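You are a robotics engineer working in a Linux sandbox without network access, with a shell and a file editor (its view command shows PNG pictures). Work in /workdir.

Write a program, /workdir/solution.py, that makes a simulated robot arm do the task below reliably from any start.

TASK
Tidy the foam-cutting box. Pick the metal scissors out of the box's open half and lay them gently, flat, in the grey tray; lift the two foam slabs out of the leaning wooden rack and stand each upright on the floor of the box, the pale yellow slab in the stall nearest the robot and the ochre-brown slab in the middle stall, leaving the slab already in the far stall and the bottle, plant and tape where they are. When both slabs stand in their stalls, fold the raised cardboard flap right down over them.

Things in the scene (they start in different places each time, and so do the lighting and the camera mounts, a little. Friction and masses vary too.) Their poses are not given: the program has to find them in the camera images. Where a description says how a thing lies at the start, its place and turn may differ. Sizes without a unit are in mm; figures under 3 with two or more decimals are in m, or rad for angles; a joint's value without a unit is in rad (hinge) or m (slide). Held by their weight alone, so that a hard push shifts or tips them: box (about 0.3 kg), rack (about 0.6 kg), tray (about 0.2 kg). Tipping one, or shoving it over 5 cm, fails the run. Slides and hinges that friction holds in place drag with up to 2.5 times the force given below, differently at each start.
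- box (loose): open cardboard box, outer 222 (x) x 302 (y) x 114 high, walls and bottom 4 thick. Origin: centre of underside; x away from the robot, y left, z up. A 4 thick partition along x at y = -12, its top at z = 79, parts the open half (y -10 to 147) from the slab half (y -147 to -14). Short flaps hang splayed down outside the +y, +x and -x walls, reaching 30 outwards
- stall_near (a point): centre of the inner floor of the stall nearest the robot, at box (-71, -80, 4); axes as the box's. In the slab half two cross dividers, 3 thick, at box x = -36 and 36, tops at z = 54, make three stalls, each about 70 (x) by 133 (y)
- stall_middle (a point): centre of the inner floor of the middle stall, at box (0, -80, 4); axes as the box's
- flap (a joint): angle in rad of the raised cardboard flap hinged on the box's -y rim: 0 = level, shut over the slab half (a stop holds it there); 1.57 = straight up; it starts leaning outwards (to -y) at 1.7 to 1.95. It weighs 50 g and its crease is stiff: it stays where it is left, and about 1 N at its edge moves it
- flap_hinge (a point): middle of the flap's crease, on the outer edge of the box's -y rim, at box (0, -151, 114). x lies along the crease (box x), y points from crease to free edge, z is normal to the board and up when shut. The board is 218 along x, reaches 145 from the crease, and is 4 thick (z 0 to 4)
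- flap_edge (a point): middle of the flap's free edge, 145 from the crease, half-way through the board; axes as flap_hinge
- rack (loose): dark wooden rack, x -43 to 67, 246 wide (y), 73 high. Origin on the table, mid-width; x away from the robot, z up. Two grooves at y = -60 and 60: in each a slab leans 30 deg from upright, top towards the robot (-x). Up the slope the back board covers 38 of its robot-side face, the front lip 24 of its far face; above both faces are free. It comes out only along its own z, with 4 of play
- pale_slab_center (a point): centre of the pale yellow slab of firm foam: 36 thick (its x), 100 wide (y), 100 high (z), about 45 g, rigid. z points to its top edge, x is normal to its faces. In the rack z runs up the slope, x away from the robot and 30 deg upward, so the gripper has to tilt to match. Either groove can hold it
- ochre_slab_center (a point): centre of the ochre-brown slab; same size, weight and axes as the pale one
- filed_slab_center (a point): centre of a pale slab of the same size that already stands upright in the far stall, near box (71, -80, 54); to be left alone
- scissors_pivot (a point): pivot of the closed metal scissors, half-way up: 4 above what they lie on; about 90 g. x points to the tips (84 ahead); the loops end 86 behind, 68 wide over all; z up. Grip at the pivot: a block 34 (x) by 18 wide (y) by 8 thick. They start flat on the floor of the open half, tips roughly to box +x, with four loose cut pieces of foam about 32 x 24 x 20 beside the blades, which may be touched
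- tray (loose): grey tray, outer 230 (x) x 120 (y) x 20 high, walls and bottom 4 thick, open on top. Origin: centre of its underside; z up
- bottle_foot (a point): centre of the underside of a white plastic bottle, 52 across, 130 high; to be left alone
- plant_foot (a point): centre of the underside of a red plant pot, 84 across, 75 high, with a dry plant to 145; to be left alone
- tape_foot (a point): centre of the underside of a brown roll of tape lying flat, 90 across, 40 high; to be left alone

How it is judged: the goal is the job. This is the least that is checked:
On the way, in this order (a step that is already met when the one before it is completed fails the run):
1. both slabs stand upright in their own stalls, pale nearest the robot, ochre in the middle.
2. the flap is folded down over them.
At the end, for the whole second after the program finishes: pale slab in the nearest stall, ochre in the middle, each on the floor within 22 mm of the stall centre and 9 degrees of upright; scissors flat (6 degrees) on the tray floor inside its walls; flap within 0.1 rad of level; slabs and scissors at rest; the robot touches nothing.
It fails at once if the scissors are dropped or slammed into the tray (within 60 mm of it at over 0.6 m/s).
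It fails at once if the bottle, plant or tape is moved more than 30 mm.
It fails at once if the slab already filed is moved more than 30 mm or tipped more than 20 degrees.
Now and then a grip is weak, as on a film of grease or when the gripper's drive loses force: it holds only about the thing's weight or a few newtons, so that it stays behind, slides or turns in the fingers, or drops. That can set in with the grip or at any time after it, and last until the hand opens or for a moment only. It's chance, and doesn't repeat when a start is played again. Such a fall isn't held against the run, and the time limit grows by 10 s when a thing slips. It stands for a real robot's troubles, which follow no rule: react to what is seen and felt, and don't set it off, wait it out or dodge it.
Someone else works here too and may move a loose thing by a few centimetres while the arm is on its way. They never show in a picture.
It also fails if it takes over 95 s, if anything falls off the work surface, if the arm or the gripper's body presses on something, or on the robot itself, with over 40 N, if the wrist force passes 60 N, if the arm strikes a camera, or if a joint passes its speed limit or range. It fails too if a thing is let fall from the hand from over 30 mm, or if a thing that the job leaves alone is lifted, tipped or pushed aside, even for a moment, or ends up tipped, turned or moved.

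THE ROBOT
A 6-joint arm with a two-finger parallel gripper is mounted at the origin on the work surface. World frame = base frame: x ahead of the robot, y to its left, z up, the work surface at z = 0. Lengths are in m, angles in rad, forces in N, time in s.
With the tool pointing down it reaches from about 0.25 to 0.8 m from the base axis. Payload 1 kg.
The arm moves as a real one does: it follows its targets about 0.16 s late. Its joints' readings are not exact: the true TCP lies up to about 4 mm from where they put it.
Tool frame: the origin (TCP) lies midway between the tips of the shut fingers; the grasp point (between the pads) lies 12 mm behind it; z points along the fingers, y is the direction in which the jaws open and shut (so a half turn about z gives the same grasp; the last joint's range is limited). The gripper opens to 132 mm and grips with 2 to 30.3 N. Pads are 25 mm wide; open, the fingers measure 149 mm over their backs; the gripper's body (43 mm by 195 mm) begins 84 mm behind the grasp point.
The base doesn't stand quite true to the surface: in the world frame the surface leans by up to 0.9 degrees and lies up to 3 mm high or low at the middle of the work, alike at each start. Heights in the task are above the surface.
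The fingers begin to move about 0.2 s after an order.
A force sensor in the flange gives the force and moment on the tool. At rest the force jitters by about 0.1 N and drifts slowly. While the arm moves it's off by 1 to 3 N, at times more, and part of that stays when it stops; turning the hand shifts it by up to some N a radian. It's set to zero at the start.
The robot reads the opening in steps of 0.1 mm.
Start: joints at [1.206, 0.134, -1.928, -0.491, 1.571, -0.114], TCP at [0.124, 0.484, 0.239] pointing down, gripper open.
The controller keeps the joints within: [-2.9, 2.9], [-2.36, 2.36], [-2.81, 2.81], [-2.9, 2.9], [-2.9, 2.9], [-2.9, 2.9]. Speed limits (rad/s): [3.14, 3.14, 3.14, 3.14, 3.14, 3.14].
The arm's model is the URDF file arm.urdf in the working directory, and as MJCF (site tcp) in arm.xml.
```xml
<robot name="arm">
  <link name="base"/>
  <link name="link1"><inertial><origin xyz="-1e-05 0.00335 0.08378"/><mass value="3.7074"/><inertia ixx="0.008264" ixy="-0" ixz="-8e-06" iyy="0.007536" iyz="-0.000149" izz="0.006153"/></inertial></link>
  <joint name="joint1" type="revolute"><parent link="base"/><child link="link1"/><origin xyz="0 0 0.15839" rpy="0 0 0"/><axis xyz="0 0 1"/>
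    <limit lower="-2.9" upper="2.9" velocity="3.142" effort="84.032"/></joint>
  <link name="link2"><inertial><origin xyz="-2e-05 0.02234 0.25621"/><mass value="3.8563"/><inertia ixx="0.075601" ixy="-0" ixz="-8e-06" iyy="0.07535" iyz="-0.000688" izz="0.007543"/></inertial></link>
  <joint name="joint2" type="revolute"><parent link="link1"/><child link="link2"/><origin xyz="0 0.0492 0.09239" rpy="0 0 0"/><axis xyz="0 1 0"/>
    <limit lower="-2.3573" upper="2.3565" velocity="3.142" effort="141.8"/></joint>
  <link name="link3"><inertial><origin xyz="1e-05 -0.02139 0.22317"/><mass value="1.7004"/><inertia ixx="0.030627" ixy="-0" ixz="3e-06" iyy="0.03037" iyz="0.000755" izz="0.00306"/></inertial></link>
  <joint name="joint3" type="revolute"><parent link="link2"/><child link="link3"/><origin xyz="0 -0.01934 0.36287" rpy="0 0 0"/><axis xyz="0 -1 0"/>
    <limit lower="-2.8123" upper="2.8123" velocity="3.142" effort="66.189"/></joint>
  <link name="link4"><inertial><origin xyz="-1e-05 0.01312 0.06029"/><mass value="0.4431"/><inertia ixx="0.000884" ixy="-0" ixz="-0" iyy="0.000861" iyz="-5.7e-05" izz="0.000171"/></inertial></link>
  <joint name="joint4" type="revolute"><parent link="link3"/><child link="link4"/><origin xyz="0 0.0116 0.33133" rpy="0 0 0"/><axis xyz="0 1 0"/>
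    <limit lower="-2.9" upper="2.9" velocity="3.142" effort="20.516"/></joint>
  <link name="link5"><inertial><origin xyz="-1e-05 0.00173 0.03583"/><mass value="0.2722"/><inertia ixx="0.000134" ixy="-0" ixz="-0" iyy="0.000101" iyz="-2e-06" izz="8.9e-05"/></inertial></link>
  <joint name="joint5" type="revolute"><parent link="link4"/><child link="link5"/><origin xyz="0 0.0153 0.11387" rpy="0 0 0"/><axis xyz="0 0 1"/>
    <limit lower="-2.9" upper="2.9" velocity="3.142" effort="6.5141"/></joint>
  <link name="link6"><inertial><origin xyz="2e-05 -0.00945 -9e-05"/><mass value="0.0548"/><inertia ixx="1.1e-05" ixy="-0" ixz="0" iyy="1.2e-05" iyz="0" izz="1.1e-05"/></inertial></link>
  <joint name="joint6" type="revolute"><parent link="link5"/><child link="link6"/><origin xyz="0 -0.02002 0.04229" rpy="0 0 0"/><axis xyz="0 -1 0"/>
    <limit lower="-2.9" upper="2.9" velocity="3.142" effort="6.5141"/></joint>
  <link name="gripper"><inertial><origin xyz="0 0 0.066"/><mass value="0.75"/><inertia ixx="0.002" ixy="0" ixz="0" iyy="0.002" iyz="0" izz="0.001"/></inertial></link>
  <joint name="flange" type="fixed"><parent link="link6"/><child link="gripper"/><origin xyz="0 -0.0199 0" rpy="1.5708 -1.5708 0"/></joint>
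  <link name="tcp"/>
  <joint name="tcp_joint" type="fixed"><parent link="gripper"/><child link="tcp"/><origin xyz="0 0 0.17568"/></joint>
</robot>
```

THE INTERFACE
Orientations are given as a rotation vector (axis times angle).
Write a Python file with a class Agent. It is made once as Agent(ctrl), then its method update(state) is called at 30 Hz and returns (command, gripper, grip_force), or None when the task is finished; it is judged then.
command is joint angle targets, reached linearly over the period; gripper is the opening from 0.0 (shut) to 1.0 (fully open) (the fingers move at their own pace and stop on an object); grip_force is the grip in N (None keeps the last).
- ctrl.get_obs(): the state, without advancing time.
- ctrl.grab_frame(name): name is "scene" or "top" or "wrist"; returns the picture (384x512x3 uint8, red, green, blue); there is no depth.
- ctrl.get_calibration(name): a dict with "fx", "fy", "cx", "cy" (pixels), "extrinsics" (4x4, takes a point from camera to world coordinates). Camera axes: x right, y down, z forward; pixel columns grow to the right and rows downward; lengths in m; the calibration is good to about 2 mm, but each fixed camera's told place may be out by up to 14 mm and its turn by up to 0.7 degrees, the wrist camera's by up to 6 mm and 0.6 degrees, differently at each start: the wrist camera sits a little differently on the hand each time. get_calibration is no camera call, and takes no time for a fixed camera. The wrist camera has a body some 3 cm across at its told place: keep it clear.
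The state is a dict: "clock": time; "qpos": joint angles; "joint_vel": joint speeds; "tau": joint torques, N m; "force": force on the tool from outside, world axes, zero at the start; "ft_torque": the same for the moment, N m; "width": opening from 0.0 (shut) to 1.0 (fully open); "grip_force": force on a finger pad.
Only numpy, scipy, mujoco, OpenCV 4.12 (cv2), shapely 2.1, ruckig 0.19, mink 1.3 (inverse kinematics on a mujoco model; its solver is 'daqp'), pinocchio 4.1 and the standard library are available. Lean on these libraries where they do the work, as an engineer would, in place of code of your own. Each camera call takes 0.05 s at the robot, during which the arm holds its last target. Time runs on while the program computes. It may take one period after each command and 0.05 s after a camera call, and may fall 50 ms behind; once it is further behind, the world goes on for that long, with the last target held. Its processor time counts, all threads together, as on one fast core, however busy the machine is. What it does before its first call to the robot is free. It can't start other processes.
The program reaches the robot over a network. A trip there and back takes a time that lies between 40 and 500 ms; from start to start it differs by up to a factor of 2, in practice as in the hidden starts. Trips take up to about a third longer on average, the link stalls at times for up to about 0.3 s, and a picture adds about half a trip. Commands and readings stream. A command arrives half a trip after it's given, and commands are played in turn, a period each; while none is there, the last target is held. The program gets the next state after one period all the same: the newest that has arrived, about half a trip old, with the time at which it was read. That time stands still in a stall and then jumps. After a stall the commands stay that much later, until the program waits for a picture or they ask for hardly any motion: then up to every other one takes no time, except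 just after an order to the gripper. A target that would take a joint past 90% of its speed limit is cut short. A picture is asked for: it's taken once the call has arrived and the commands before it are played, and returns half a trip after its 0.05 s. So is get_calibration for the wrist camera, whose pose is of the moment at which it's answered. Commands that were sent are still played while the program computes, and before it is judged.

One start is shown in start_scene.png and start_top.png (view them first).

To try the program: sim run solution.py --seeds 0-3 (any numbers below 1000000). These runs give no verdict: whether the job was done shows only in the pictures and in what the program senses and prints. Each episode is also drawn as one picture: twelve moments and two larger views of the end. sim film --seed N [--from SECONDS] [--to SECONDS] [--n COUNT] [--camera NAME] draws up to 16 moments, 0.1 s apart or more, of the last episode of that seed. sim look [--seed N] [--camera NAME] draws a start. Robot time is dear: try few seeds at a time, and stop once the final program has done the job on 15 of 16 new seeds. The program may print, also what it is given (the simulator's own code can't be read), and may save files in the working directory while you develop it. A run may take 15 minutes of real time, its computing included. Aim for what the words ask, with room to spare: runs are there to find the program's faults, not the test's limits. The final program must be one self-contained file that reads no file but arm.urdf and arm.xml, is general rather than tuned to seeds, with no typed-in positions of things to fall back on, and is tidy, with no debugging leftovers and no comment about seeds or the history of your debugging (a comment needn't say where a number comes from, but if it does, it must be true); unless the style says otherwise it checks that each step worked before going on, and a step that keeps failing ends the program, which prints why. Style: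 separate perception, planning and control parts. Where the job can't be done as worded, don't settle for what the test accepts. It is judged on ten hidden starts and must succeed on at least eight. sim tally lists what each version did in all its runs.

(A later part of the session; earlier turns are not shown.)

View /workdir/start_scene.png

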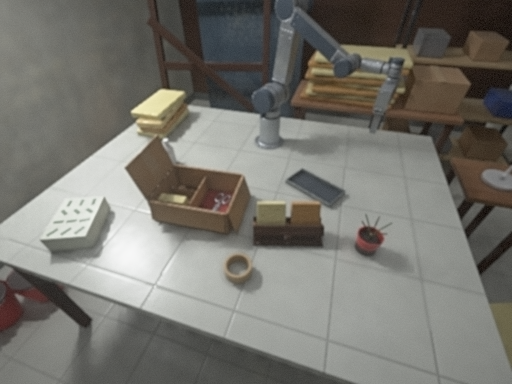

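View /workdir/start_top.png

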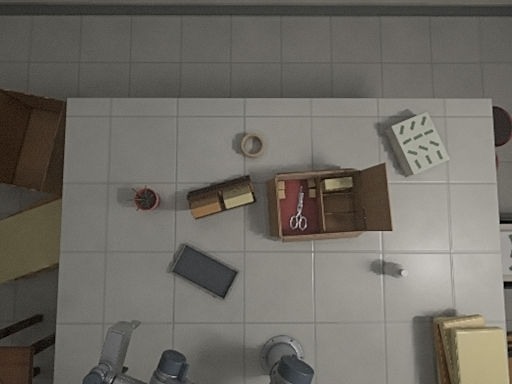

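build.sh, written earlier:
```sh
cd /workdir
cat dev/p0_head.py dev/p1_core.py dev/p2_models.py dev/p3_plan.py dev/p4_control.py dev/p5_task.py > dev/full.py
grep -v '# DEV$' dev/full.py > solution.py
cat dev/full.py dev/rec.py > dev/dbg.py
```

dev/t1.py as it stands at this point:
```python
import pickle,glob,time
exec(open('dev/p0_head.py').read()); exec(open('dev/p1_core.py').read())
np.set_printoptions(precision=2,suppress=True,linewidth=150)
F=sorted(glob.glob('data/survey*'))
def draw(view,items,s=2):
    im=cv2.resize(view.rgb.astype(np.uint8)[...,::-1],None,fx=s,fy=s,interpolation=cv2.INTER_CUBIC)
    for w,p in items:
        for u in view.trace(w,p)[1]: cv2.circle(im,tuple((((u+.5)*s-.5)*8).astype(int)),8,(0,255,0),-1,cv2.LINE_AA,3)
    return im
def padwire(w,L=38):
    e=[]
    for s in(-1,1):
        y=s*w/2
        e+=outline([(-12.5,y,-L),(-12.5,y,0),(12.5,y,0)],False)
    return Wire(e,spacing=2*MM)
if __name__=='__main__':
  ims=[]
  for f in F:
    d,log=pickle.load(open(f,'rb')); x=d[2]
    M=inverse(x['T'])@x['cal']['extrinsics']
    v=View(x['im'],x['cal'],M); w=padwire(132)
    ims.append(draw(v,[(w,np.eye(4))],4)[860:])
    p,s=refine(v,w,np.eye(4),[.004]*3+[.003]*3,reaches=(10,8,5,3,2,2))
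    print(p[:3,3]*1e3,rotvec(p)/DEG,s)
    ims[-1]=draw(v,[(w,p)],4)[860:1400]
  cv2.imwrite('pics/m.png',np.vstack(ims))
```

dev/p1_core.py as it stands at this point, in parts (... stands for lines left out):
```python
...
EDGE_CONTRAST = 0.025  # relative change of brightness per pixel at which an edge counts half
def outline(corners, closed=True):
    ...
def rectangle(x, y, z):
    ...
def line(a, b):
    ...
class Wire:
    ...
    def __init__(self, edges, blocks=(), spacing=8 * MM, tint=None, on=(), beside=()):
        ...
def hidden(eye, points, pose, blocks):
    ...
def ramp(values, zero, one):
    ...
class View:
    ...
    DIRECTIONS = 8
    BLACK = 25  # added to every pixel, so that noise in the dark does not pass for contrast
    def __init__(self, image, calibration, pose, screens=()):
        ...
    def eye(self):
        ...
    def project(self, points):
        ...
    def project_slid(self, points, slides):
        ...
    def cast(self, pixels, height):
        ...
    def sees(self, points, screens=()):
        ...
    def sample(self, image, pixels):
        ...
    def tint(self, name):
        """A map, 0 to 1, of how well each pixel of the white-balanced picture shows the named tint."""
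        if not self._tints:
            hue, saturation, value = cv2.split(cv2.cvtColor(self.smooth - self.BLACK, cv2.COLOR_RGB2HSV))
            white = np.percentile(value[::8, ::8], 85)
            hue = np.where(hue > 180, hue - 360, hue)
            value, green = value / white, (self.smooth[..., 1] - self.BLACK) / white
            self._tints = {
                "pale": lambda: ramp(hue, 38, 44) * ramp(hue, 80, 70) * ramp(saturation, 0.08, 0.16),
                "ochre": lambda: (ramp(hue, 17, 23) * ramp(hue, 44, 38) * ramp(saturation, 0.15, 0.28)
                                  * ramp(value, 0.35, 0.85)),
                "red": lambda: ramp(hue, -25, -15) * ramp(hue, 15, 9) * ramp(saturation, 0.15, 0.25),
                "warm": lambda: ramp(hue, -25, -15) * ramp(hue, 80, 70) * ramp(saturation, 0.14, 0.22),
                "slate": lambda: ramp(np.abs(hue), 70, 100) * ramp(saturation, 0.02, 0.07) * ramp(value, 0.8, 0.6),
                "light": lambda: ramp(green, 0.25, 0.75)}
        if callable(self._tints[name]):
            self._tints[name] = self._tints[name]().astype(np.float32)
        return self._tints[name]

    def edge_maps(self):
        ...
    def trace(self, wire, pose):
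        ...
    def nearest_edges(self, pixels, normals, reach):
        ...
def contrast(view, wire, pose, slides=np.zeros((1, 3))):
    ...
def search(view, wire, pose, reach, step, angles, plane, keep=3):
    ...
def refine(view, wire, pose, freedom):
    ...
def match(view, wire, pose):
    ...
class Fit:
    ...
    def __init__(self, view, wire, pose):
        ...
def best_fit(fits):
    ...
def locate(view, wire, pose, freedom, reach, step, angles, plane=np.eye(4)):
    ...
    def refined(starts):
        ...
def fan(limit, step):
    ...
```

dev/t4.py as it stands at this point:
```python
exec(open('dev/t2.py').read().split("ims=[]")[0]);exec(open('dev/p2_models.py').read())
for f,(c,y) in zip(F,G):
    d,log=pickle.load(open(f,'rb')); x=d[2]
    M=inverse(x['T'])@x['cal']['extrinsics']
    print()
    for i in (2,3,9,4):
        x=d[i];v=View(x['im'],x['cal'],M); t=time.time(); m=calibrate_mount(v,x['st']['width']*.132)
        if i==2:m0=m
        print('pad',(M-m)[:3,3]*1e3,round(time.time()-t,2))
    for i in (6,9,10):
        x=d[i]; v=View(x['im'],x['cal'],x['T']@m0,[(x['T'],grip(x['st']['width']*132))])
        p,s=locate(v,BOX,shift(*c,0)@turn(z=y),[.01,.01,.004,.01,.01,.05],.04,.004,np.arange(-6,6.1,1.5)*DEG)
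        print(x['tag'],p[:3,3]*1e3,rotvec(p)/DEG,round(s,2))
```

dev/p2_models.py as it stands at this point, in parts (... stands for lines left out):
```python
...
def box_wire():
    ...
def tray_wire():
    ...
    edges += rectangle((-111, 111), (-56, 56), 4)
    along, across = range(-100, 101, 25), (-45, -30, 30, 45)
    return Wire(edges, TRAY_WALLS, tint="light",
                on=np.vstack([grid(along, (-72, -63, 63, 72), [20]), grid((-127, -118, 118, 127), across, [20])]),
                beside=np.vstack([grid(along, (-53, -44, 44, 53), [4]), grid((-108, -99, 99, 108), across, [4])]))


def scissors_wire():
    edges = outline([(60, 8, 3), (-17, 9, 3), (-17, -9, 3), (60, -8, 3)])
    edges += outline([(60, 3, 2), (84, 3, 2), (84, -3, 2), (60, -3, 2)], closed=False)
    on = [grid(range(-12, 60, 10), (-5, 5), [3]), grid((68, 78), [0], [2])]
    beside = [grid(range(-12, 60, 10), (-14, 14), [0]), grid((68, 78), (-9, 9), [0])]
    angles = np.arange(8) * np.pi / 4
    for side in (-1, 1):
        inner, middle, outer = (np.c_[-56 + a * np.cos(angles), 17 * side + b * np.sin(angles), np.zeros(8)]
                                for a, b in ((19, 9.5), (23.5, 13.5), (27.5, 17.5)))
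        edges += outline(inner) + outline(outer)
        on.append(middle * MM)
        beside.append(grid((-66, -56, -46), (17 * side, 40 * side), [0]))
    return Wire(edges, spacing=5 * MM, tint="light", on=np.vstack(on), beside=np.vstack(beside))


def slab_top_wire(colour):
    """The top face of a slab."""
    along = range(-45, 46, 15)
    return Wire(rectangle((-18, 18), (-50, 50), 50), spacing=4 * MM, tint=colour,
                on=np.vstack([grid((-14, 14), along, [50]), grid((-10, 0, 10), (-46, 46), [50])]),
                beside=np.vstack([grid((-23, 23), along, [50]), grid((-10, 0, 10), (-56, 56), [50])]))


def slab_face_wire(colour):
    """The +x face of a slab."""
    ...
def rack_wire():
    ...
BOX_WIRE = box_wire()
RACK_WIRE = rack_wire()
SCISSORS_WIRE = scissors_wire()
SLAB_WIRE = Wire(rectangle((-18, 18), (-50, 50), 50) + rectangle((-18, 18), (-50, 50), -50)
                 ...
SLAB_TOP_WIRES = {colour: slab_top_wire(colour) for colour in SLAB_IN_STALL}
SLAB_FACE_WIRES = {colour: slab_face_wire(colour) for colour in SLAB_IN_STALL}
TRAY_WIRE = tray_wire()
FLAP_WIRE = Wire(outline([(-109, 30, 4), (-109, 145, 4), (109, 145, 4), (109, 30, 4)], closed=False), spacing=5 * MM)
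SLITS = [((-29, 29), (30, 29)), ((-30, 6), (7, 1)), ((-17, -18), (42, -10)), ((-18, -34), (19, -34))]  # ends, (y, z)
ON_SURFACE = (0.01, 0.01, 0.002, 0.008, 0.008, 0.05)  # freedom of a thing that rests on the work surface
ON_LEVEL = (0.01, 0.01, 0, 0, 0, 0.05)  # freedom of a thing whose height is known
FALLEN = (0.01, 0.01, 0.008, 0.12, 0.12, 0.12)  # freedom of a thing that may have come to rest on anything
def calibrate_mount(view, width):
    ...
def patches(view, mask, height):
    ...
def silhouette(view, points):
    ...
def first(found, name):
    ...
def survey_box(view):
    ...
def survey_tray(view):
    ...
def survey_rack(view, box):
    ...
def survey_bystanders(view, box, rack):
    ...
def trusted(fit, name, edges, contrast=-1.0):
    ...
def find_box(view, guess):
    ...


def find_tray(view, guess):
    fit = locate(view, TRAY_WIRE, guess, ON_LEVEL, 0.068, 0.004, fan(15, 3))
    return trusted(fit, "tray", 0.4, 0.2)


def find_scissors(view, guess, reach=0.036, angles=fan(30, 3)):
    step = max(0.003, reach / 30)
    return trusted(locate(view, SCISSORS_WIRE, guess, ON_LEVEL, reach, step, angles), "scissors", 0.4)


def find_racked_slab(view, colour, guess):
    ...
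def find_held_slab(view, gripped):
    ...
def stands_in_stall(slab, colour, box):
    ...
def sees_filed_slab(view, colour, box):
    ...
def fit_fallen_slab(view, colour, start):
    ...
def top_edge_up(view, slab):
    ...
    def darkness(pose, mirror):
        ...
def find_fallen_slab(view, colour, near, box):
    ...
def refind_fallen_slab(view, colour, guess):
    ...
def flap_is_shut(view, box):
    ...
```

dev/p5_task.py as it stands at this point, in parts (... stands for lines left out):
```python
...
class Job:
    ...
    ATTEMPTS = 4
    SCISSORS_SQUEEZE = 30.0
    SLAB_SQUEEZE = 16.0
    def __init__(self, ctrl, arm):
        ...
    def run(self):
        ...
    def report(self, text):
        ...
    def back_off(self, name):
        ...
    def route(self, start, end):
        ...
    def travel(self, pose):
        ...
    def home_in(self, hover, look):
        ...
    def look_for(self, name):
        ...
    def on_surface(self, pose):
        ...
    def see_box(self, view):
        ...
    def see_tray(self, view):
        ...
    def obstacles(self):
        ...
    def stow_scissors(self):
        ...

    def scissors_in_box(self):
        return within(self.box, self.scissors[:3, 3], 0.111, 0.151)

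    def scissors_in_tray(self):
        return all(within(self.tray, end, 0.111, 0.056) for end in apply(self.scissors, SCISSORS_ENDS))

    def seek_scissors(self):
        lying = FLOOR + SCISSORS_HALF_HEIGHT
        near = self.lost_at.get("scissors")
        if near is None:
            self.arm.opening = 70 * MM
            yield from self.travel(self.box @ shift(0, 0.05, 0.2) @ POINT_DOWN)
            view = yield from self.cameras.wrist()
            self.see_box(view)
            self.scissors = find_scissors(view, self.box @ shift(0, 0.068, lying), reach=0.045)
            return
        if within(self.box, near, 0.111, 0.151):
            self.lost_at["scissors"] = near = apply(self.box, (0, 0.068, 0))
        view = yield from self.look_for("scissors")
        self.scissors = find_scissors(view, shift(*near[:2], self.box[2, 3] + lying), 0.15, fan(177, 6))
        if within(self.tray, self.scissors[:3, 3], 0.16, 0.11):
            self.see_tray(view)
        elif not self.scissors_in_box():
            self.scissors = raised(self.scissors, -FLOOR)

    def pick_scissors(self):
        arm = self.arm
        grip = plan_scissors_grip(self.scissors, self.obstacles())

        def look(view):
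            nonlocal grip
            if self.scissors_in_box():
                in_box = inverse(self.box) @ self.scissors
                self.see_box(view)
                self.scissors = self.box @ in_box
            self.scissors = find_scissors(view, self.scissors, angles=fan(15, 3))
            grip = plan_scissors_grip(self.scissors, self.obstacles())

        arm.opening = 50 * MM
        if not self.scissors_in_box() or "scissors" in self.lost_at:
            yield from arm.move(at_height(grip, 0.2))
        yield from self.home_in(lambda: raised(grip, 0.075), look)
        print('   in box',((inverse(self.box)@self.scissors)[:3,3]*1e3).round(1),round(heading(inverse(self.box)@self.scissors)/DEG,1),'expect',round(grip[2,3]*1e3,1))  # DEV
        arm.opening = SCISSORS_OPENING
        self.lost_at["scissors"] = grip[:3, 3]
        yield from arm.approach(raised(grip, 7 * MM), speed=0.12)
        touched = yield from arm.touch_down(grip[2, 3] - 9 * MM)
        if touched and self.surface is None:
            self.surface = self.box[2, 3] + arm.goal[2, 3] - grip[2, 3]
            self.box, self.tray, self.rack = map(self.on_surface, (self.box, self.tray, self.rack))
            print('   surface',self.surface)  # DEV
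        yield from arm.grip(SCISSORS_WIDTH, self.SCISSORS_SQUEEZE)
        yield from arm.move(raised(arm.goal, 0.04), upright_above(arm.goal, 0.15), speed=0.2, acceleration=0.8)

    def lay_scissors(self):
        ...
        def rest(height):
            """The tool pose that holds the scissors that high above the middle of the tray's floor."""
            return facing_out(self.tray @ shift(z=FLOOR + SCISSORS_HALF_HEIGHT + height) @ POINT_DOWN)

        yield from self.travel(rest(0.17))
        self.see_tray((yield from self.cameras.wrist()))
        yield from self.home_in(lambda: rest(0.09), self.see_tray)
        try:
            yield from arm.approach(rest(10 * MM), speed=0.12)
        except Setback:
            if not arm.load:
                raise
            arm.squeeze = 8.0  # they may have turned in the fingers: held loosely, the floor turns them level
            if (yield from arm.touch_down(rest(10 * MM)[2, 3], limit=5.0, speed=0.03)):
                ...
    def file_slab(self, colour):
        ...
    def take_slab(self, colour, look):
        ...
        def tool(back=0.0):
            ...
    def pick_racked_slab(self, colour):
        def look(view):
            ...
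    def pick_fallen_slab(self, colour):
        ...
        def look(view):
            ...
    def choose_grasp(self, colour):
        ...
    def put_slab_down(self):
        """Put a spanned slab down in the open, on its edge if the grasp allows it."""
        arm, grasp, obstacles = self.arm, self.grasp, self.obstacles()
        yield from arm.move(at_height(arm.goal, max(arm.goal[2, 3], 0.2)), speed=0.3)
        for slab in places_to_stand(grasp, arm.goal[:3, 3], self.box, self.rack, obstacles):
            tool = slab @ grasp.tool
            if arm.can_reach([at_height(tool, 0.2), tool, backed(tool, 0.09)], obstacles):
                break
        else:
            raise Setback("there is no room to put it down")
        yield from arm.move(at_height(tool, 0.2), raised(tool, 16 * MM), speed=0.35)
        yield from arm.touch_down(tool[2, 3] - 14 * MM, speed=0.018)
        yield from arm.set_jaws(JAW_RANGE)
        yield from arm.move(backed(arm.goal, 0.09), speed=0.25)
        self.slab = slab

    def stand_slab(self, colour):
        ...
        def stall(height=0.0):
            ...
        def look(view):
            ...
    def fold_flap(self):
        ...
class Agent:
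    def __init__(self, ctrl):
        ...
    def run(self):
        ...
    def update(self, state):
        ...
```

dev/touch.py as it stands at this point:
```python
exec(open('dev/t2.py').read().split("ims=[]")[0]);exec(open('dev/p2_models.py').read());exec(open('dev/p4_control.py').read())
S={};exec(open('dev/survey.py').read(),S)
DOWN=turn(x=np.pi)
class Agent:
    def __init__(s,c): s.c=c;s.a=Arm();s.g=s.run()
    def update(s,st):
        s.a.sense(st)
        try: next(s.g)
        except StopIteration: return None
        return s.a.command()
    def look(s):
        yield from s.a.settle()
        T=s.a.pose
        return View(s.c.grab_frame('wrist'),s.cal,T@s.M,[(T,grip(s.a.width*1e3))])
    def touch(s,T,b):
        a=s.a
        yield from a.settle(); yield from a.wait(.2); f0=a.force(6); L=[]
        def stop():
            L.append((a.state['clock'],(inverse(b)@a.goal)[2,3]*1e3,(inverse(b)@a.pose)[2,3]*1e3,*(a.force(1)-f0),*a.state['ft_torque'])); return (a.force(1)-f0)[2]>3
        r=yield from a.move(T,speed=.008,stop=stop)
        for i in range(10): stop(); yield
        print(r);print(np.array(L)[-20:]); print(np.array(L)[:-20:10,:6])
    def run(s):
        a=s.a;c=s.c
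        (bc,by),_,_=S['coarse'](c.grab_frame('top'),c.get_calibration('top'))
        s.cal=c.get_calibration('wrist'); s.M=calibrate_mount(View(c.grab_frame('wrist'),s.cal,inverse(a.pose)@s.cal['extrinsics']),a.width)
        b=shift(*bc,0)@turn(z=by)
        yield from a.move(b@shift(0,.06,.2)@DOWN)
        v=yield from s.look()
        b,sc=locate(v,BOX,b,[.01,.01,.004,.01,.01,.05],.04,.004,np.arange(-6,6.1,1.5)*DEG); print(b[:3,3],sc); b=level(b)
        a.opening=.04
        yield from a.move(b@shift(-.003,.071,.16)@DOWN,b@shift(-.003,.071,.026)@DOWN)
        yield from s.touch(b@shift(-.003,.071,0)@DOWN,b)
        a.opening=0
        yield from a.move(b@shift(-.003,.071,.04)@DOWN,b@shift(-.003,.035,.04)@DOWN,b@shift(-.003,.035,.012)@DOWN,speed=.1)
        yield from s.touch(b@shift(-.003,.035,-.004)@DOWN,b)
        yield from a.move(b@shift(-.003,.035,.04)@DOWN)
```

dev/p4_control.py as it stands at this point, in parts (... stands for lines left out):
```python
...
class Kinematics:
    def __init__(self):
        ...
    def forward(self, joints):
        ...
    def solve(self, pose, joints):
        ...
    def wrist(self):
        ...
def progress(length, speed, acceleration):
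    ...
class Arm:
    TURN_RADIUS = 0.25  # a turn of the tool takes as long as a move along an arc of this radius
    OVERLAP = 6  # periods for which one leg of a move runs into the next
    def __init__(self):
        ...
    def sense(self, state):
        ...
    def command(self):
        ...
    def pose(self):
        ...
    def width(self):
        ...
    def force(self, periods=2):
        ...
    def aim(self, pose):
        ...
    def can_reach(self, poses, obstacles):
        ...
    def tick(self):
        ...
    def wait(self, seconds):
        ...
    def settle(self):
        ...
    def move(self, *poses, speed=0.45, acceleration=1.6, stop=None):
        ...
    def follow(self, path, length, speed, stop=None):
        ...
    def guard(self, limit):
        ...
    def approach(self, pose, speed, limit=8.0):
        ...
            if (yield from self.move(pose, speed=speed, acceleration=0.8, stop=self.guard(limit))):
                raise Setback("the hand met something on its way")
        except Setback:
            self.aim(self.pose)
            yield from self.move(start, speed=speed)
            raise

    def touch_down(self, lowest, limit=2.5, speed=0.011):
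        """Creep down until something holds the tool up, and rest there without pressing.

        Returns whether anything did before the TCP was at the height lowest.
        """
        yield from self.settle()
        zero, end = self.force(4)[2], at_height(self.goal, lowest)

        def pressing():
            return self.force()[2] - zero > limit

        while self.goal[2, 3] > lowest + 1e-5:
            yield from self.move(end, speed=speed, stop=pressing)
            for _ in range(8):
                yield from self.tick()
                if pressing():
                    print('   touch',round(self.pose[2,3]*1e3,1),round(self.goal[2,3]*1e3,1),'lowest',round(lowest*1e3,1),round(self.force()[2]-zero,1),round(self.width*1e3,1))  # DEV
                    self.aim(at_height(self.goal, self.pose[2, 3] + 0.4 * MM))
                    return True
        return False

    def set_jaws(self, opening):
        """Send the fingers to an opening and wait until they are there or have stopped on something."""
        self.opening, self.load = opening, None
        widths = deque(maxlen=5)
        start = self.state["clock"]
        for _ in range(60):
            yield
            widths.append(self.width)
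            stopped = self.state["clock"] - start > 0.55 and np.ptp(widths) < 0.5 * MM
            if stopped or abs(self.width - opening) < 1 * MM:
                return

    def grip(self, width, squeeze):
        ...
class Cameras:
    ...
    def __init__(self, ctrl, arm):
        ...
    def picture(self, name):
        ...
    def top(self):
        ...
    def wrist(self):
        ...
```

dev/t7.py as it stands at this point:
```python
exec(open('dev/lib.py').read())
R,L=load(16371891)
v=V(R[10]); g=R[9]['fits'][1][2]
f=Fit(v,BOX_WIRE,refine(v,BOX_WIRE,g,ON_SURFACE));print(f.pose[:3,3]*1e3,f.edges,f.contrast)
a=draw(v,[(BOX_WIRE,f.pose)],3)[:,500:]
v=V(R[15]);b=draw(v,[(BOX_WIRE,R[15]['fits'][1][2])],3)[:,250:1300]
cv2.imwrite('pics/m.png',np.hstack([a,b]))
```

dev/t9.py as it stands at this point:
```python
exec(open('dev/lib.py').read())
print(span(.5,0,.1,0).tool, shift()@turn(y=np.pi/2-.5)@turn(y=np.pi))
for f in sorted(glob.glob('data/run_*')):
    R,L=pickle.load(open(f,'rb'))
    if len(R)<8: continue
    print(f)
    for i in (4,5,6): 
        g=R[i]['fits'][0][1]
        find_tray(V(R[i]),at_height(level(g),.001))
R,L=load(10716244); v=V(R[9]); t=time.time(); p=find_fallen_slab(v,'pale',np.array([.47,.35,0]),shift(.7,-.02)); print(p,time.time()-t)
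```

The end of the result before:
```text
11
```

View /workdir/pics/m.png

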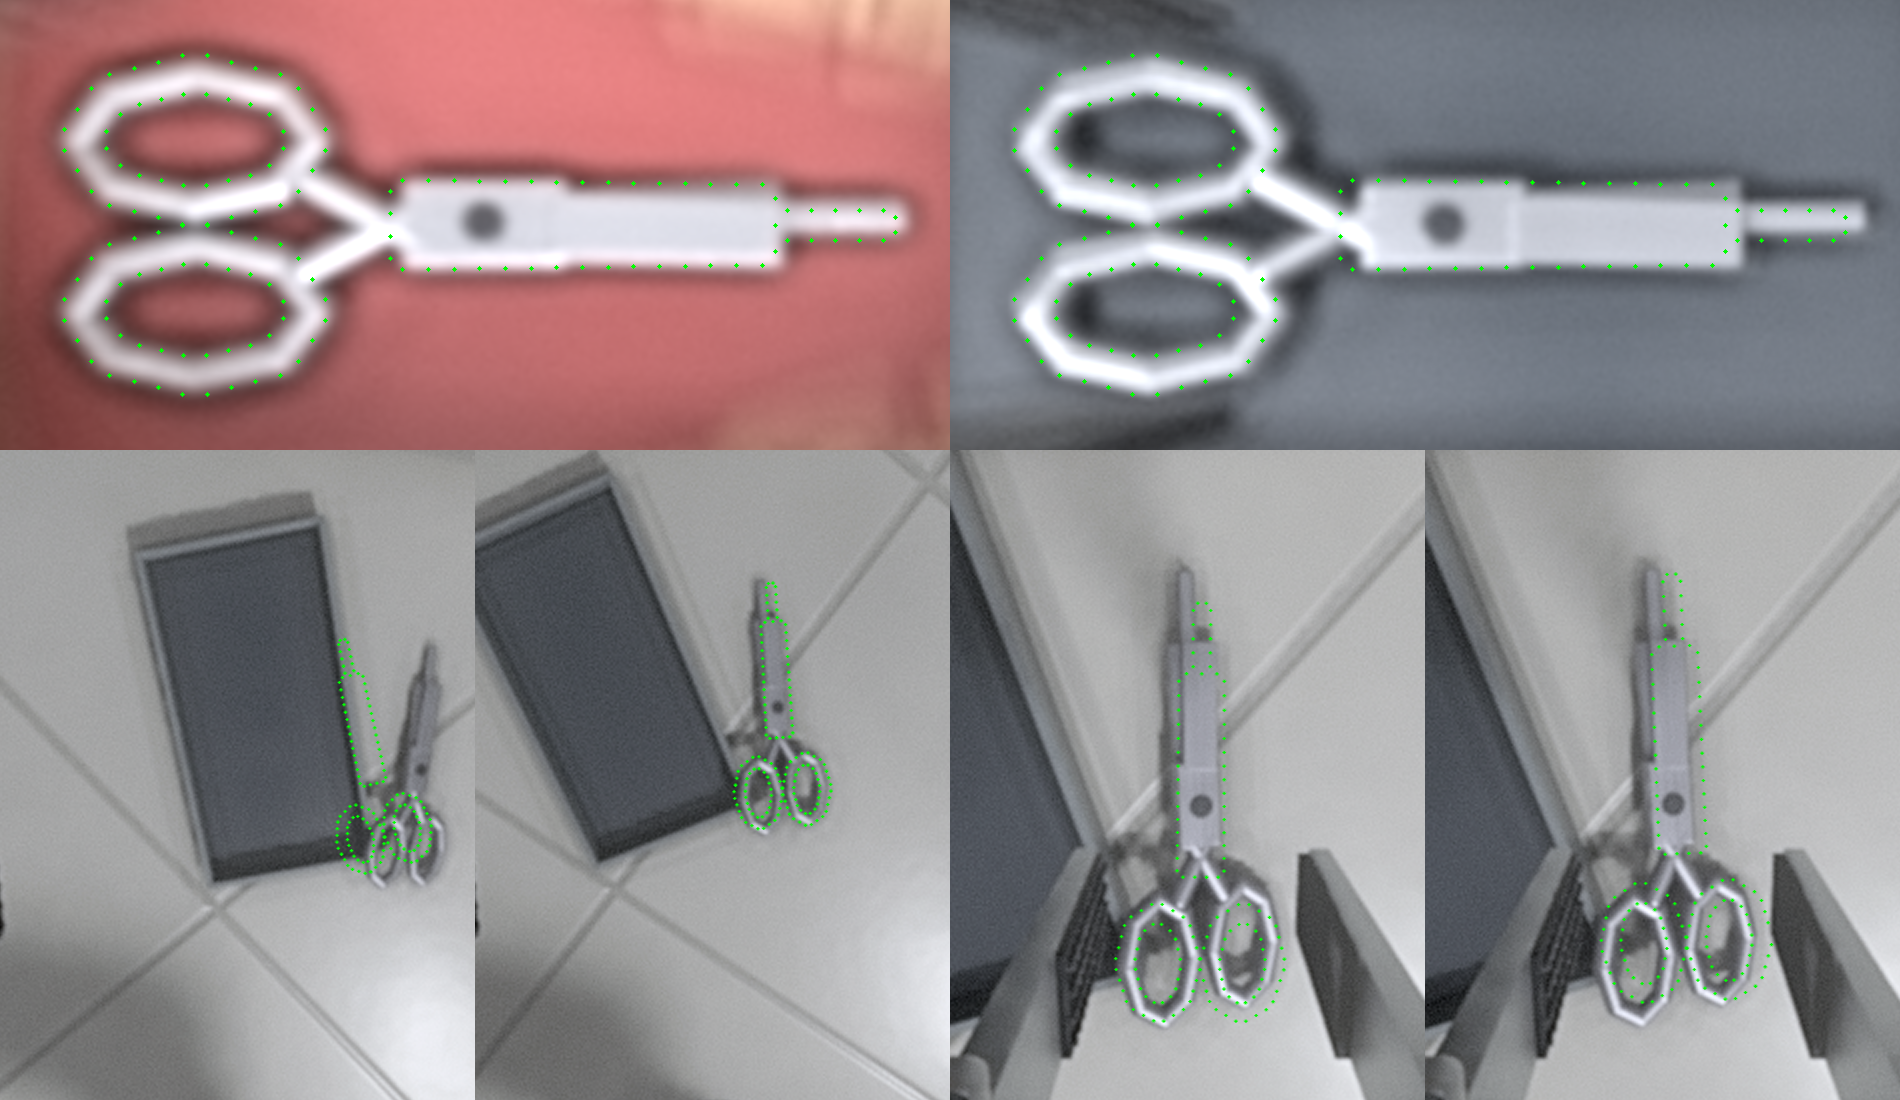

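```bash
cd /workdir; python - <<'E'
exec(open('dev/sub.py').read())
sub('dev/p1_core.py',[('''                "light": lambda: ramp(green, 0.25, 0.75)}''','''                "light": lambda: ramp(green, 0.25, 0.75),
                "glint": lambda: ramp((green + 0.1) / (cv2.GaussianBlur(green, (0, 0), 4) + 0.1), 0.85, 1.15)}''')])
sub('dev/p2_models.py',[(('def scissors_wire','def slab_top_wire'),'''def scissors_wire():
    """Blades, loops and pivot screw. The metal is brighter than the shade right beside it, the screw darker."""
    def oval(x, y, half_x, half_y, count=8):
        angles = np.arange(count) * 2 * np.pi / count
        return np.c_[x + half_x * np.cos(angles), y + half_y * np.sin(angles), np.full(count, 2)]

    edges = outline([(60, 8.5, 2), (-17, 9, 3), (-17, -9, 3), (60, -8.5, 2)]) + outline(oval(0, 0, 4, 4, 4))
    edges += outline([(60, 4.5, 1), (84, 4.5, 1), (84, -1.5, 1), (60, -1.5, 1)], closed=False)
    along = range(-12, 60, 14)
    on = [grid(along, (-6, 6), [3]), grid((68, 78), [1.5], [1]), grid([-28], (-5.5, 5.5), [0])]
    beside = [grid(along, (-12, 12), [0]), grid((68, 78), (-5, 8), [0]), grid((-1, 0, 1), (-1, 1), [4])]
    for y in (-17, 17):
        edges += outline(oval(-58.5, y, 20, 10.3)) + outline(oval(-58.5, y, 27, 16.7))
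        on.append(oval(-58.5, y, 23.5, 13.5) * MM)
        around = oval(-58.5, y, 30.5, 20)
        beside += [oval(-58.5, y, 16.5, 7) * MM, around[around[:, 1] * y > 100] * MM]
    return Wire(edges, spacing=5 * MM, tint="glint", on=np.vstack(on), beside=np.vstack(beside))


'''),
('''    step = max(0.003, reach / 30)
    return trusted(locate(view, SCISSORS_WIRE, guess, ON_LEVEL, reach, step, angles), "scissors", 0.4)''',
'''    return trusted(locate(view, SCISSORS_WIRE, guess, ON_LEVEL, reach, 0.003, angles), "scissors", 0.35, 0.15)'''),
])
sub('dev/p5_task.py',[('0.15, fan(177, 6))','0.135, fan(178, 4))'),
('arm.touch_down(grip[2, 3] - 9 * MM)','arm.touch_down(grip[2, 3] - 9 * MM, lead=1.8 * MM)'),
('approach(raised(grip, 7 * MM)','approach(raised(grip, 6 * MM)'),
('limit=5.0, speed=0.03)','limit=5.0, lead=9 * MM)'),('14 * MM, speed=0.018)','14 * MM, lead=5 * MM)')])
sub('dev/p4_control.py',[(('    def touch_down','    def set_jaws'),'''    def touch_down(self, lowest, limit=2.5, lead=3.2 * MM):
        """Creep down until something holds the tool up, and rest there without pressing.

        The target never runs more than lead ahead of the last reading, which bounds the force however
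        late the readings come. Returns whether anything was felt before the TCP got down to lowest.
        """
        yield from self.settle()
        yield from self.wait(0.1)
        zero, sag = self.force(4)[2], self.goal[2, 3] - self.pose[2, 3]
        step = lead * DT / 0.2
        for _ in range(round((self.goal[2, 3] - lowest) / step * 3) + 15):
            height = self.pose[2, 3] + sag
            if self.force()[2] - zero > limit:
                print('   touch',round(self.pose[2,3]*1e3,1),round(self.goal[2,3]*1e3,1),'lowest',round(lowest*1e3,1),round(self.force()[2]-zero,1),round(self.width*1e3,1),'sag',round(sag*1e3,1))  # DEV
                self.aim(at_height(self.goal, height + 0.3 * MM))
                return True
            if height < lowest + 0.5 * MM:
                break
            self.aim(at_height(self.goal, min(self.goal[2, 3], max(self.goal[2, 3] - step, height - lead))))
            yield from self.tick()
        return False

''')])
E
bash dev/build.sh; cat > dev/t12.py <<'E'
exec(open('dev/lib.py').read())
for f in sorted(glob.glob('data/run_*'))[::2]:
    R,L=pickle.load(open(f,'rb'))
    for i in (2,3): find_scissors(V(R[i]),R[i]['fits'][1][1])
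R,L=load(99141382);o=[]
for i in (4,6,7,10):
    v=V(R[i]);t=time.time();p=find_scissors(v,shift(.32,.22,.01),.135,fan(178,4)) if i<7 else find_scissors(v,p); print(time.time()-t); o.append(draw(v,[(SCISSORS_WIRE,p)],2)[50:700,270:745])
cv2.imwrite('pics/m.png',np.hstack(o))
E
python dev/t12.py
```

View /workdir/pics/m.png

```text
   fit scissors e0.78 c0.89 [ 607.6 -126.3    9.6] [-0.   0.1 -5.3]
   fit scissors e0.70 c0.82 [ 607.  -126.9   10.2] [ 0.   0.2 -5.2]
   fit scissors e0.81 c0.94 [ 509.9 -131.    10.8] [ -0.5   0.3 -11.6]
   fit scissors e0.71 c0.89 [ 509.7 -129.8   11.3] [ -0.6   0.4 -11.6]
   fit scissors e0.81 c0.93 [ 538.6 -148.9    9.9] [-0.2  0.6 18.7]
   fit scissors e0.61 c0.82 [ 539.  -149.9   10.1] [-0.2  0.4 19. ]
   fit scissors e0.78 c0.91 [595.7 -76.4   9.4] [ -0.4   0.3 -11.8]
   fit scissors e0.73 c0.82 [594.5 -75.5  10. ] [ -0.4   0.4 -11.6]
   fit scissors e0.78 c0.87 [596.4 -92.8   9.7] [-0.2  0.4  0.8]
   fit scissors e0.74 c0.78 [596.  -92.3   9.8] [-0.1  0.4  0.4]
   fit scissors e0.82 c0.91 [592.8 -77.9   9.4] [ -0.2   0.6 -16.1]
   fit scissors e0.66 c0.79 [593.7 -77.5   9.7] [ -0.1   0.6 -16. ]
   fit scissors e0.79 c0.90 [570.8 -38.9  10.2] [-0.1  0.2 14.1]
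   fit scissors e0.67 c0.81 [569.9 -38.4  10.6] [-0.2  0.2 13.7]
   fit scissors e0.81 c0.94 [ 554.2 -107.3   10.4] [-0.1  0.6 -0.8]
   fit scissors e0.61 c0.82 [ 555.3 -107.9   10.7] [-0.   0.8 -0.8]
   fit scissors e0.78 c0.90 [537.4 -38.5   9.6] [ -0.3   0.7 -11.7]
   fit scissors e0.76 c0.77 [537.2 -37.7  10.3] [ -0.    0.5 -12. ]
   fit scissors e0.44 c0.30 [343.3 206.3  10. ] [ 0.   0.  42.7]
3.8427932262420654
   fit scissors e0.53 c0.37 [344.  209.3  10. ] [ 0.   0.  42.4]
3.961601495742798
   fit scissors e0.45 c0.38 [343.2 210.7  10. ] [ 0.   0.  43.4]
0.12677812576293945
   fit scissors e0.50 c0.30 [343.6 211.8  10. ] [ 0.   0.  42.8]
0.1118013858795166
```

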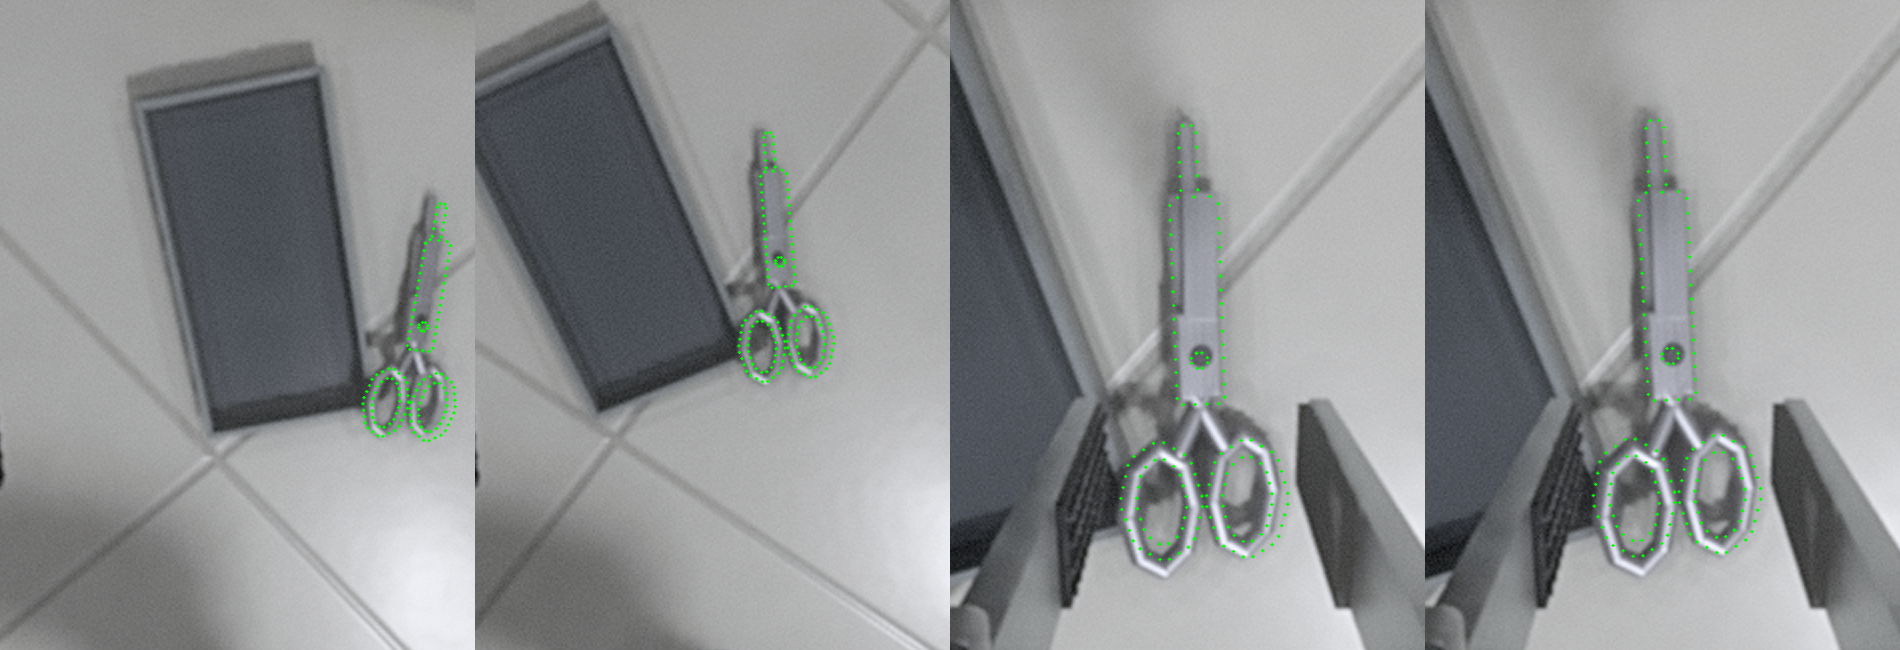

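```bash
cd /workdir; python - <<'E'
exec(open('dev/sub.py').read())
sub('dev/p5_task.py',[(('    def seek_scissors','    def pick_scissors'),'''    def seek_scissors(self):
        """Find the scissors on the box's floor or, if they have fallen, around where they were lost."""
        lying = FLOOR + SCISSORS_HALF_HEIGHT
        near = self.lost_at.get("scissors")
        if near is None or within(self.box, near, 0.111, 0.151):
            self.arm.opening = 70 * MM
            yield from self.travel(self.box @ shift(0, 0.05, 0.2) @ POINT_DOWN)
            view = yield from self.cameras.wrist()
            self.see_box(view)
            try:
                self.scissors = find_scissors(view, self.box @ shift(0, 0.068, lying), 0.048, contrast=0.55)
                return
            except Setback:
                near = self.lost_at["scissors"] = apply(self.box, (0, 0.1, 0))
        view = yield from self.look_for("scissors")
        self.scissors = find_scissors(view, shift(*near[:2], self.box[2, 3] + lying), 0.135, fan(178, 4))
        if within(self.tray, self.scissors[:3, 3], 0.16, 0.11):
            self.see_tray(view)
        if not (self.scissors_in_box() or within(self.tray, self.scissors[:3, 3], 0.111, 0.056)):
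            self.scissors = raised(self.scissors, -FLOOR)

'''),
('''        if not self.scissors_in_box() or "scissors" in self.lost_at:
            yield from arm.move(at_height(grip, 0.2))
''','''        if np.linalg.norm(arm.goal[:2, 3] - grip[:2, 3]) > 0.05:
            yield from arm.move(at_height(grip, 0.2))
''')])
sub('dev/p2_models.py',[('angles=fan(30, 3)):','angles=fan(30, 3), contrast=0.15):'),('"scissors", 0.35, 0.15)','"scissors", 0.35, contrast)')])
E
bash dev/build.sh; echo '{"grips":[1],"delay":[2.0,2.5]}' > dev/inject.json; sim run dev/drop.py --seeds 18-19 > data/log4.txt; echo '{"grips":[3],"delay":[1.1,2.2]}' > dev/inject.json; sim run dev/drop.py --seeds 20-23 >> data/log4.txt;  cut -c1-260 data/log4.txt | grep -v -E "heldscores|fit (box|tray|slab in|.* in the rack)|held|drawn"
```

```text
seed 18: ran (58.58 s, 4.78 s of it while the program computed)
  peaks (forces smoothed over 0.04 s; joint_speed as a share of its limit): {'wrist_N': 18.67, 'joint_speed': 0.6}; upsets: ['tray was moved 35 mm at 11.8 s']
  printed:
    id 57822158
       fit scissors e0.79 c0.94 [573.3  -1.8   8.9] [-0.2  0.4  3.7]
       lean 10 0 0
       fit scissors e0.73 c0.86 [573.1  -1.6   9.7] [-0.2  0.6  3.3]
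       lean 10 0 0
       in box [ 0.8 73.   8. ] 10.4 expect 9.6
       touch 8.2 6.5 lowest 0.6 5.7 27.9 sag -0.2
       surface 0.000695724790423416
       width 17.4 29.6
    INJECT 1 2.38 11.2
     11.9 s  scissors: it slipped out of the hand
       fit scissors e0.88 c0.93 [413.  263.6   8.7] [ 0.  0. 54.]
     14.2 s  scissors: done
       width 36.2 15.9
       touch 68.1 64.4 lowest 52.0 4.8 36.2 sag -0.6
       filed pale 0.87 1.0 [ 3.8  0.9 -0. ]
     30.9 s  pale: done
       width 36.2 15.8
       touch 69.4 65.7 lowest 52.0 2.8 36.2 sag -0.6
       filed pale 0.82 0.99 [ 3.4 -0.  -1. ]
       filed ochre 0.89 0.5 [ 0.8 -1.9  0.2]
     46.7 s  ochre: done
       touch 119.3 115.9 lowest 109.7 7.5 0.5 sag -0.4
       flap 0.0 0.82 0.0
     57.1 s  flap: done
    The job is done.
seed 19: ran (69.06 s, 3.92 s of it while the program computed)
  peaks (forces smoothed over 0.04 s; joint_speed as a share of its limit): {'wrist_N': 12.13, 'joint_speed': 0.58}
  printed:
    id 57299642
       fit scissors e0.78 c0.90 [ 629.7 -104.     8.3] [-0.2 -0.  -0.8]
       lean 9 0 0
       fit scissors e0.67 c0.82 [ 628.3 -104.1    9.6] [-0.1  0.1 -0.9]
       lean 9 0 0
       in box [-9.9 72.5  8. ] 6.8 expect 9.1
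       touch 8.0 6.2 lowest 0.1 2.9 27.9 sag -0.2
       surface 0.0007816204891925704
       width 17.6 30.2
      9.4 s  scissors: it slipped out of the hand
    INJECT 1 2.1 11.1
       fit scissors e0.77 c0.89 [630.5 -96.9   8.5] [-0.2  0.4  2.1]
       lean 10 0 0
       fit scissors e0.68 c0.84 [628.  -97.1   8.6] [-0.2  0.2  1.8]
       lean 10 0 0
       in box [-11.7  79.3   7.9] 9.5 expect 8.5
       touch 8.3 6.5 lowest -0.5 4.0 27.9 sag -0.1
       width 17.4 29.6
       touch 13.1 10.3 lowest -0.2 3.1 17.4 sag -0.2
       fit scissors e0.69 c0.87 [383.7 178.7   8.8] [ 0.   0.  55.8]
     26.8 s  scissors: done
       width 36.0 15.9
       touch 66.4 62.8 lowest 51.3 3.2 36.0 sag -0.5
       filed pale 0.89 0.55 [ 5.6  2.3 -0. ]
     41.7 s  pale: done
       width 36.0 15.9
       touch 68.7 65.7 lowest 51.6 2.6 36.0 sag -0.4
       filed pale 0.91 0.6 [ 1.7  1.7 -1. ]
       filed ochre 0.8 0.76 [2.  0.2 1.1]
     57.2 s  ochre: done
       touch 119.3 116.0 lowest 110.0 5.5 0.5 sag -0.1
       flap -0.015 0.66 0.0
     67.6 s  flap: done
    The job is done.
2 run
seed 20: ran (55.31 s, 3.39 s of it while the program computed)
  peaks (forces smoothed over 0.04 s; joint_speed as a share of its limit): {'wrist_N': 17.32, 'joint_speed': 0.74}; upsets: ['tray was moved 26 mm at 1.3 s']
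  printed:
    id 78151545
       fit scissors e0.78 c0.91 [502.  -83.5  10.8] [0.1 0.4 5.3]
       lean 9 0 0
       fit scissors e0.68 c0.85 [502.5 -83.7  11.4] [0.  0.7 5.4]
       lean 9 0 0
       in box [ 0.5 68.8  8. ] 5.0 expect 10.9
       touch 9.2 7.4 lowest 1.9 4.1 27.9 sag -0.2
       surface 0.0017475691705949193
       width 17.6 29.8
       touch 13.0 10.1 lowest 0.7 2.8 17.4 sag -0.2
       fit scissors e0.73 c0.92 [301.2 343.9   9.7] [ 0.   0.  55.5]
     17.5 s  scissors: done
       width 36.0 15.9
       touch 68.5 64.8 lowest 53.0 3.1 36.0 sag -0.7
       filed pale 0.9 0.93 [ 5.5 -0.9  0.4]
     32.6 s  pale: done
       width 36.0 15.9
    INJECT 3 1.99 40.3
     41.0 s  ochre: it slipped out of the hand
       fit fallen ochre slab e0.80 c0.45 [ 511.3 -244.2   51.6] [0.1 0.8 0.3]
       slits [0.9, -0.1, -0.3, 0.4]
     44.1 s  ochre: done
       touch 120.5 117.2 lowest 110.6 5.5 0.5 sag -0.2
       flap 0.0 0.6 0.0
     53.8 s  flap: done
    The job is done.
seed 21: ran (49.31 s, 4.95 s of it while the program computed)
  peaks (forces smoothed over 0.04 s; joint_speed as a share of its limit): {'wrist_N': 11.11, 'joint_speed': 0.6}
  printed:
    id 78188158
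       fit scissors e0.80 c0.90 [527.7 -80.5  10. ] [-0.3  0.2 -3.7]
       lean 9 0 0
       fit scissors e0.63 c0.78 [527.  -80.   10.8] [-0.3  0.5 -3.5]
       lean 9 0 0
       in box [-11.7  61.5   7.9] -4.5 expect 10.3
       touch 8.8 7.1 lowest 1.3 4.6 27.9 sag -0.1
       surface 0.0018458502315830717
       width 17.6 29.7
       touch 12.5 9.2 lowest 0.8 2.6 17.6 sag -0.4
       fit scissors e0.67 c0.86 [381.5 275.5   9.8] [ 0.   0.  60.9]
     17.8 s  scissors: done
       width 36.0 15.9
       touch 70.3 66.7 lowest 53.0 2.8 36.0 sag -0.9
       filed pale 0.9 0.99 [ 5.8 -2.1 -0.1]
     32.5 s  pale: done
       width 36.0 15.9
    INJECT 3 1.71 40.3
     41.0 s  ochre: it slipped out of the hand
       fit fallen ochre slab e0.54 c0.41 [600.8 -23.4  84.3] [ -9.3 -24.4 -90.3]
       slits [2.2, -1.8, -0.2, -1.8]
     44.0 s  ochre: there is no room for the hand at the fallen slab
       fit fallen ochre slab e0.42 c0.68 [431.5  80.1  26.4] [ -5.4 -85.1  -0.7]
     45.6 s  ochre: cannot make out the fallen ochre slab
       fit fallen ochre slab e0.69 c0.24 [420.4 -61.7  62. ] [ -38.7    2.1 -175.5]
       slits [-0.0, 0.0, -0.0, -0.4]
     47.0 s  ochre: there is no room for the hand at the fallen slab
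    Stopped, the job is not done: step 'ochre' failed 4 times, last because there is no room for the hand at the fallen slab
seed 22: ran (59.08 s, 5.44 s of it while the program computed)
  peaks (forces smoothed over 0.04 s; joint_speed as a share of its limit): {'wrist_N': 43.27, 'joint_speed': 0.75}
  printed:
    id 77997066
       fit scissors e0.81 c0.93 [476.9  18.9  10.2] [-0.1  0.3  6.7]
       lean 9 0 0
       fit scissors e0.67 c0.87 [476.6  18.7  11.2] [-0.3  0.3  6.7]
       lean 9 0 0
       in box [-7.5 60.8  7.9] 4.1 expect 10.7
       touch 8.8 6.7 lowest 1.7 4.0 27.9 sag -0.4
       surface 0.0015273125950017261
       width 17.6 29.7
       touch 12.2 9.2 lowest 0.5 3.3 17.6 sag -0.2
       fit scissors e0.81 c0.96 [280.9 345.    9.5] [ 0.   0.  60.6]
     18.5 s  scissors: done
       width 36.0 15.9
       touch 69.0 65.4 lowest 52.7 2.9 36.0 sag -0.7
       filed pale 0.92 1.0 [ 5.4 -0.9 -0.2]
     34.2 s  pale: done
       width 36.0 15.9
    INJECT 3 1.3 41.4
     42.1 s  ochre: it slipped out of the hand
       fit fallen ochre slab e0.60 c0.37 [382.2  57.1  82.8] [ -40.2   -0.6 -173.3]
       slits [0.0, -0.1, 0.0, -0.3]
       grasp 0.036000000000000004 0.076 [ 0. -0. -1.] [-0.44 -0.01 -0.9 ]
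       fit fallen ochre slab e0.78 c0.40 [380.   57.4  81.9] [-4.  28.8  2.4]
       fit fallen ochre slab e0.63 c0.39 [379.1  51.5  85.3] [-9.2 33.8  4.5]
       width 45.1 16.0
     51.5 s  ochre: the fingers missed it
       fit fallen ochre slab e0.53 c0.19 [507.  -91.5  39.2] [-45.1 -58.3 -78.6]
       slits [-0.2, 1.5, -0.4, 2.7]
     55.1 s  ochre: there is no room for the hand at the fallen slab
       fit fallen ochre slab e0.61 c0.25 [439.5 -30.   88.1] [ 21.6 -17.3  89.4]
       slits [-1.6, -0.1, 0.2, -0.6]
     56.8 s  ochre: there is no room for the hand at the fallen slab
    Stopped, the job is not done: step 'ochre' failed 4 times, last because there is no room for the hand at the fallen slab
seed 23: ran (50.08 s, 4.66 s of it while the program computed)
  peaks (forces smoothed over 0.04 s; joint_speed as a share of its limit): {'wrist_N': 14.3, 'joint_speed': 0.57}; upsets: ['tray was moved 27 mm at 1.7 s']
  printed:
    id 77952723
       fit scissors e0.78 c0.88 [638.9 -23.2   8.2] [-0.4  0.7  4.4]
       lean 9 0 0
       fit scissors e0.62 c0.82 [639.  -23.    9.3] [-0.4  0.6  4.5]
       lean 9 0 0
       in box [ 1.2 68.7  7.9] 10.9 expect 8.8
       touch 7.4 5.3 lowest -0.2 2.9 27.9 sag -0.4
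       surface 0.0003159216611221087
       width 17.6 29.5
       touch 11.4 7.9 lowest -0.7 2.5 17.6 sag -0.7
       fit scissors e0.71 c0.92 [447.  242.    8.3] [ 0.   0.  61.9]
     18.2 s  scissors: done
       width 36.0 15.9
       touch 66.7 62.8 lowest 52.2 3.8 36.0 sag -0.9
       filed pale 0.92 1.0 [ 5.1 -0.3 -0.4]
     32.9 s  pale: done
       width 36.0 15.9
    INJECT 3 1.48 40.4
     41.3 s  ochre: it slipped out of the hand
       fit fallen ochre slab e0.76 c0.25 [ 610.2 -146.    26.3] [ -4.7 -95.5  -5.7]
       slits [2.9, -0.4, 0.0, 0.7]
     44.6 s  ochre: there is no room for the hand at the fallen slab
       fit fallen ochre slab e0.78 c0.27 [ 607.6 -146.    10.2] [ -4.1 -89.5  -6.2]
       slits [6.4, -0.6, 0.9, 1.5]
     46.4 s  ochre: there is no room for the hand at the fallen slab
       fit fallen ochre slab e0.80 c0.05 [ 605.6 -153.5  131.4] [ -5.3 -91.   -5.7]
     48.0 s  ochre: cannot make out the fallen ochre slab
    Stopped, the job is not done: step 'ochre' failed 4 times, last because cannot make out the fallen ochre slab
4 run
```

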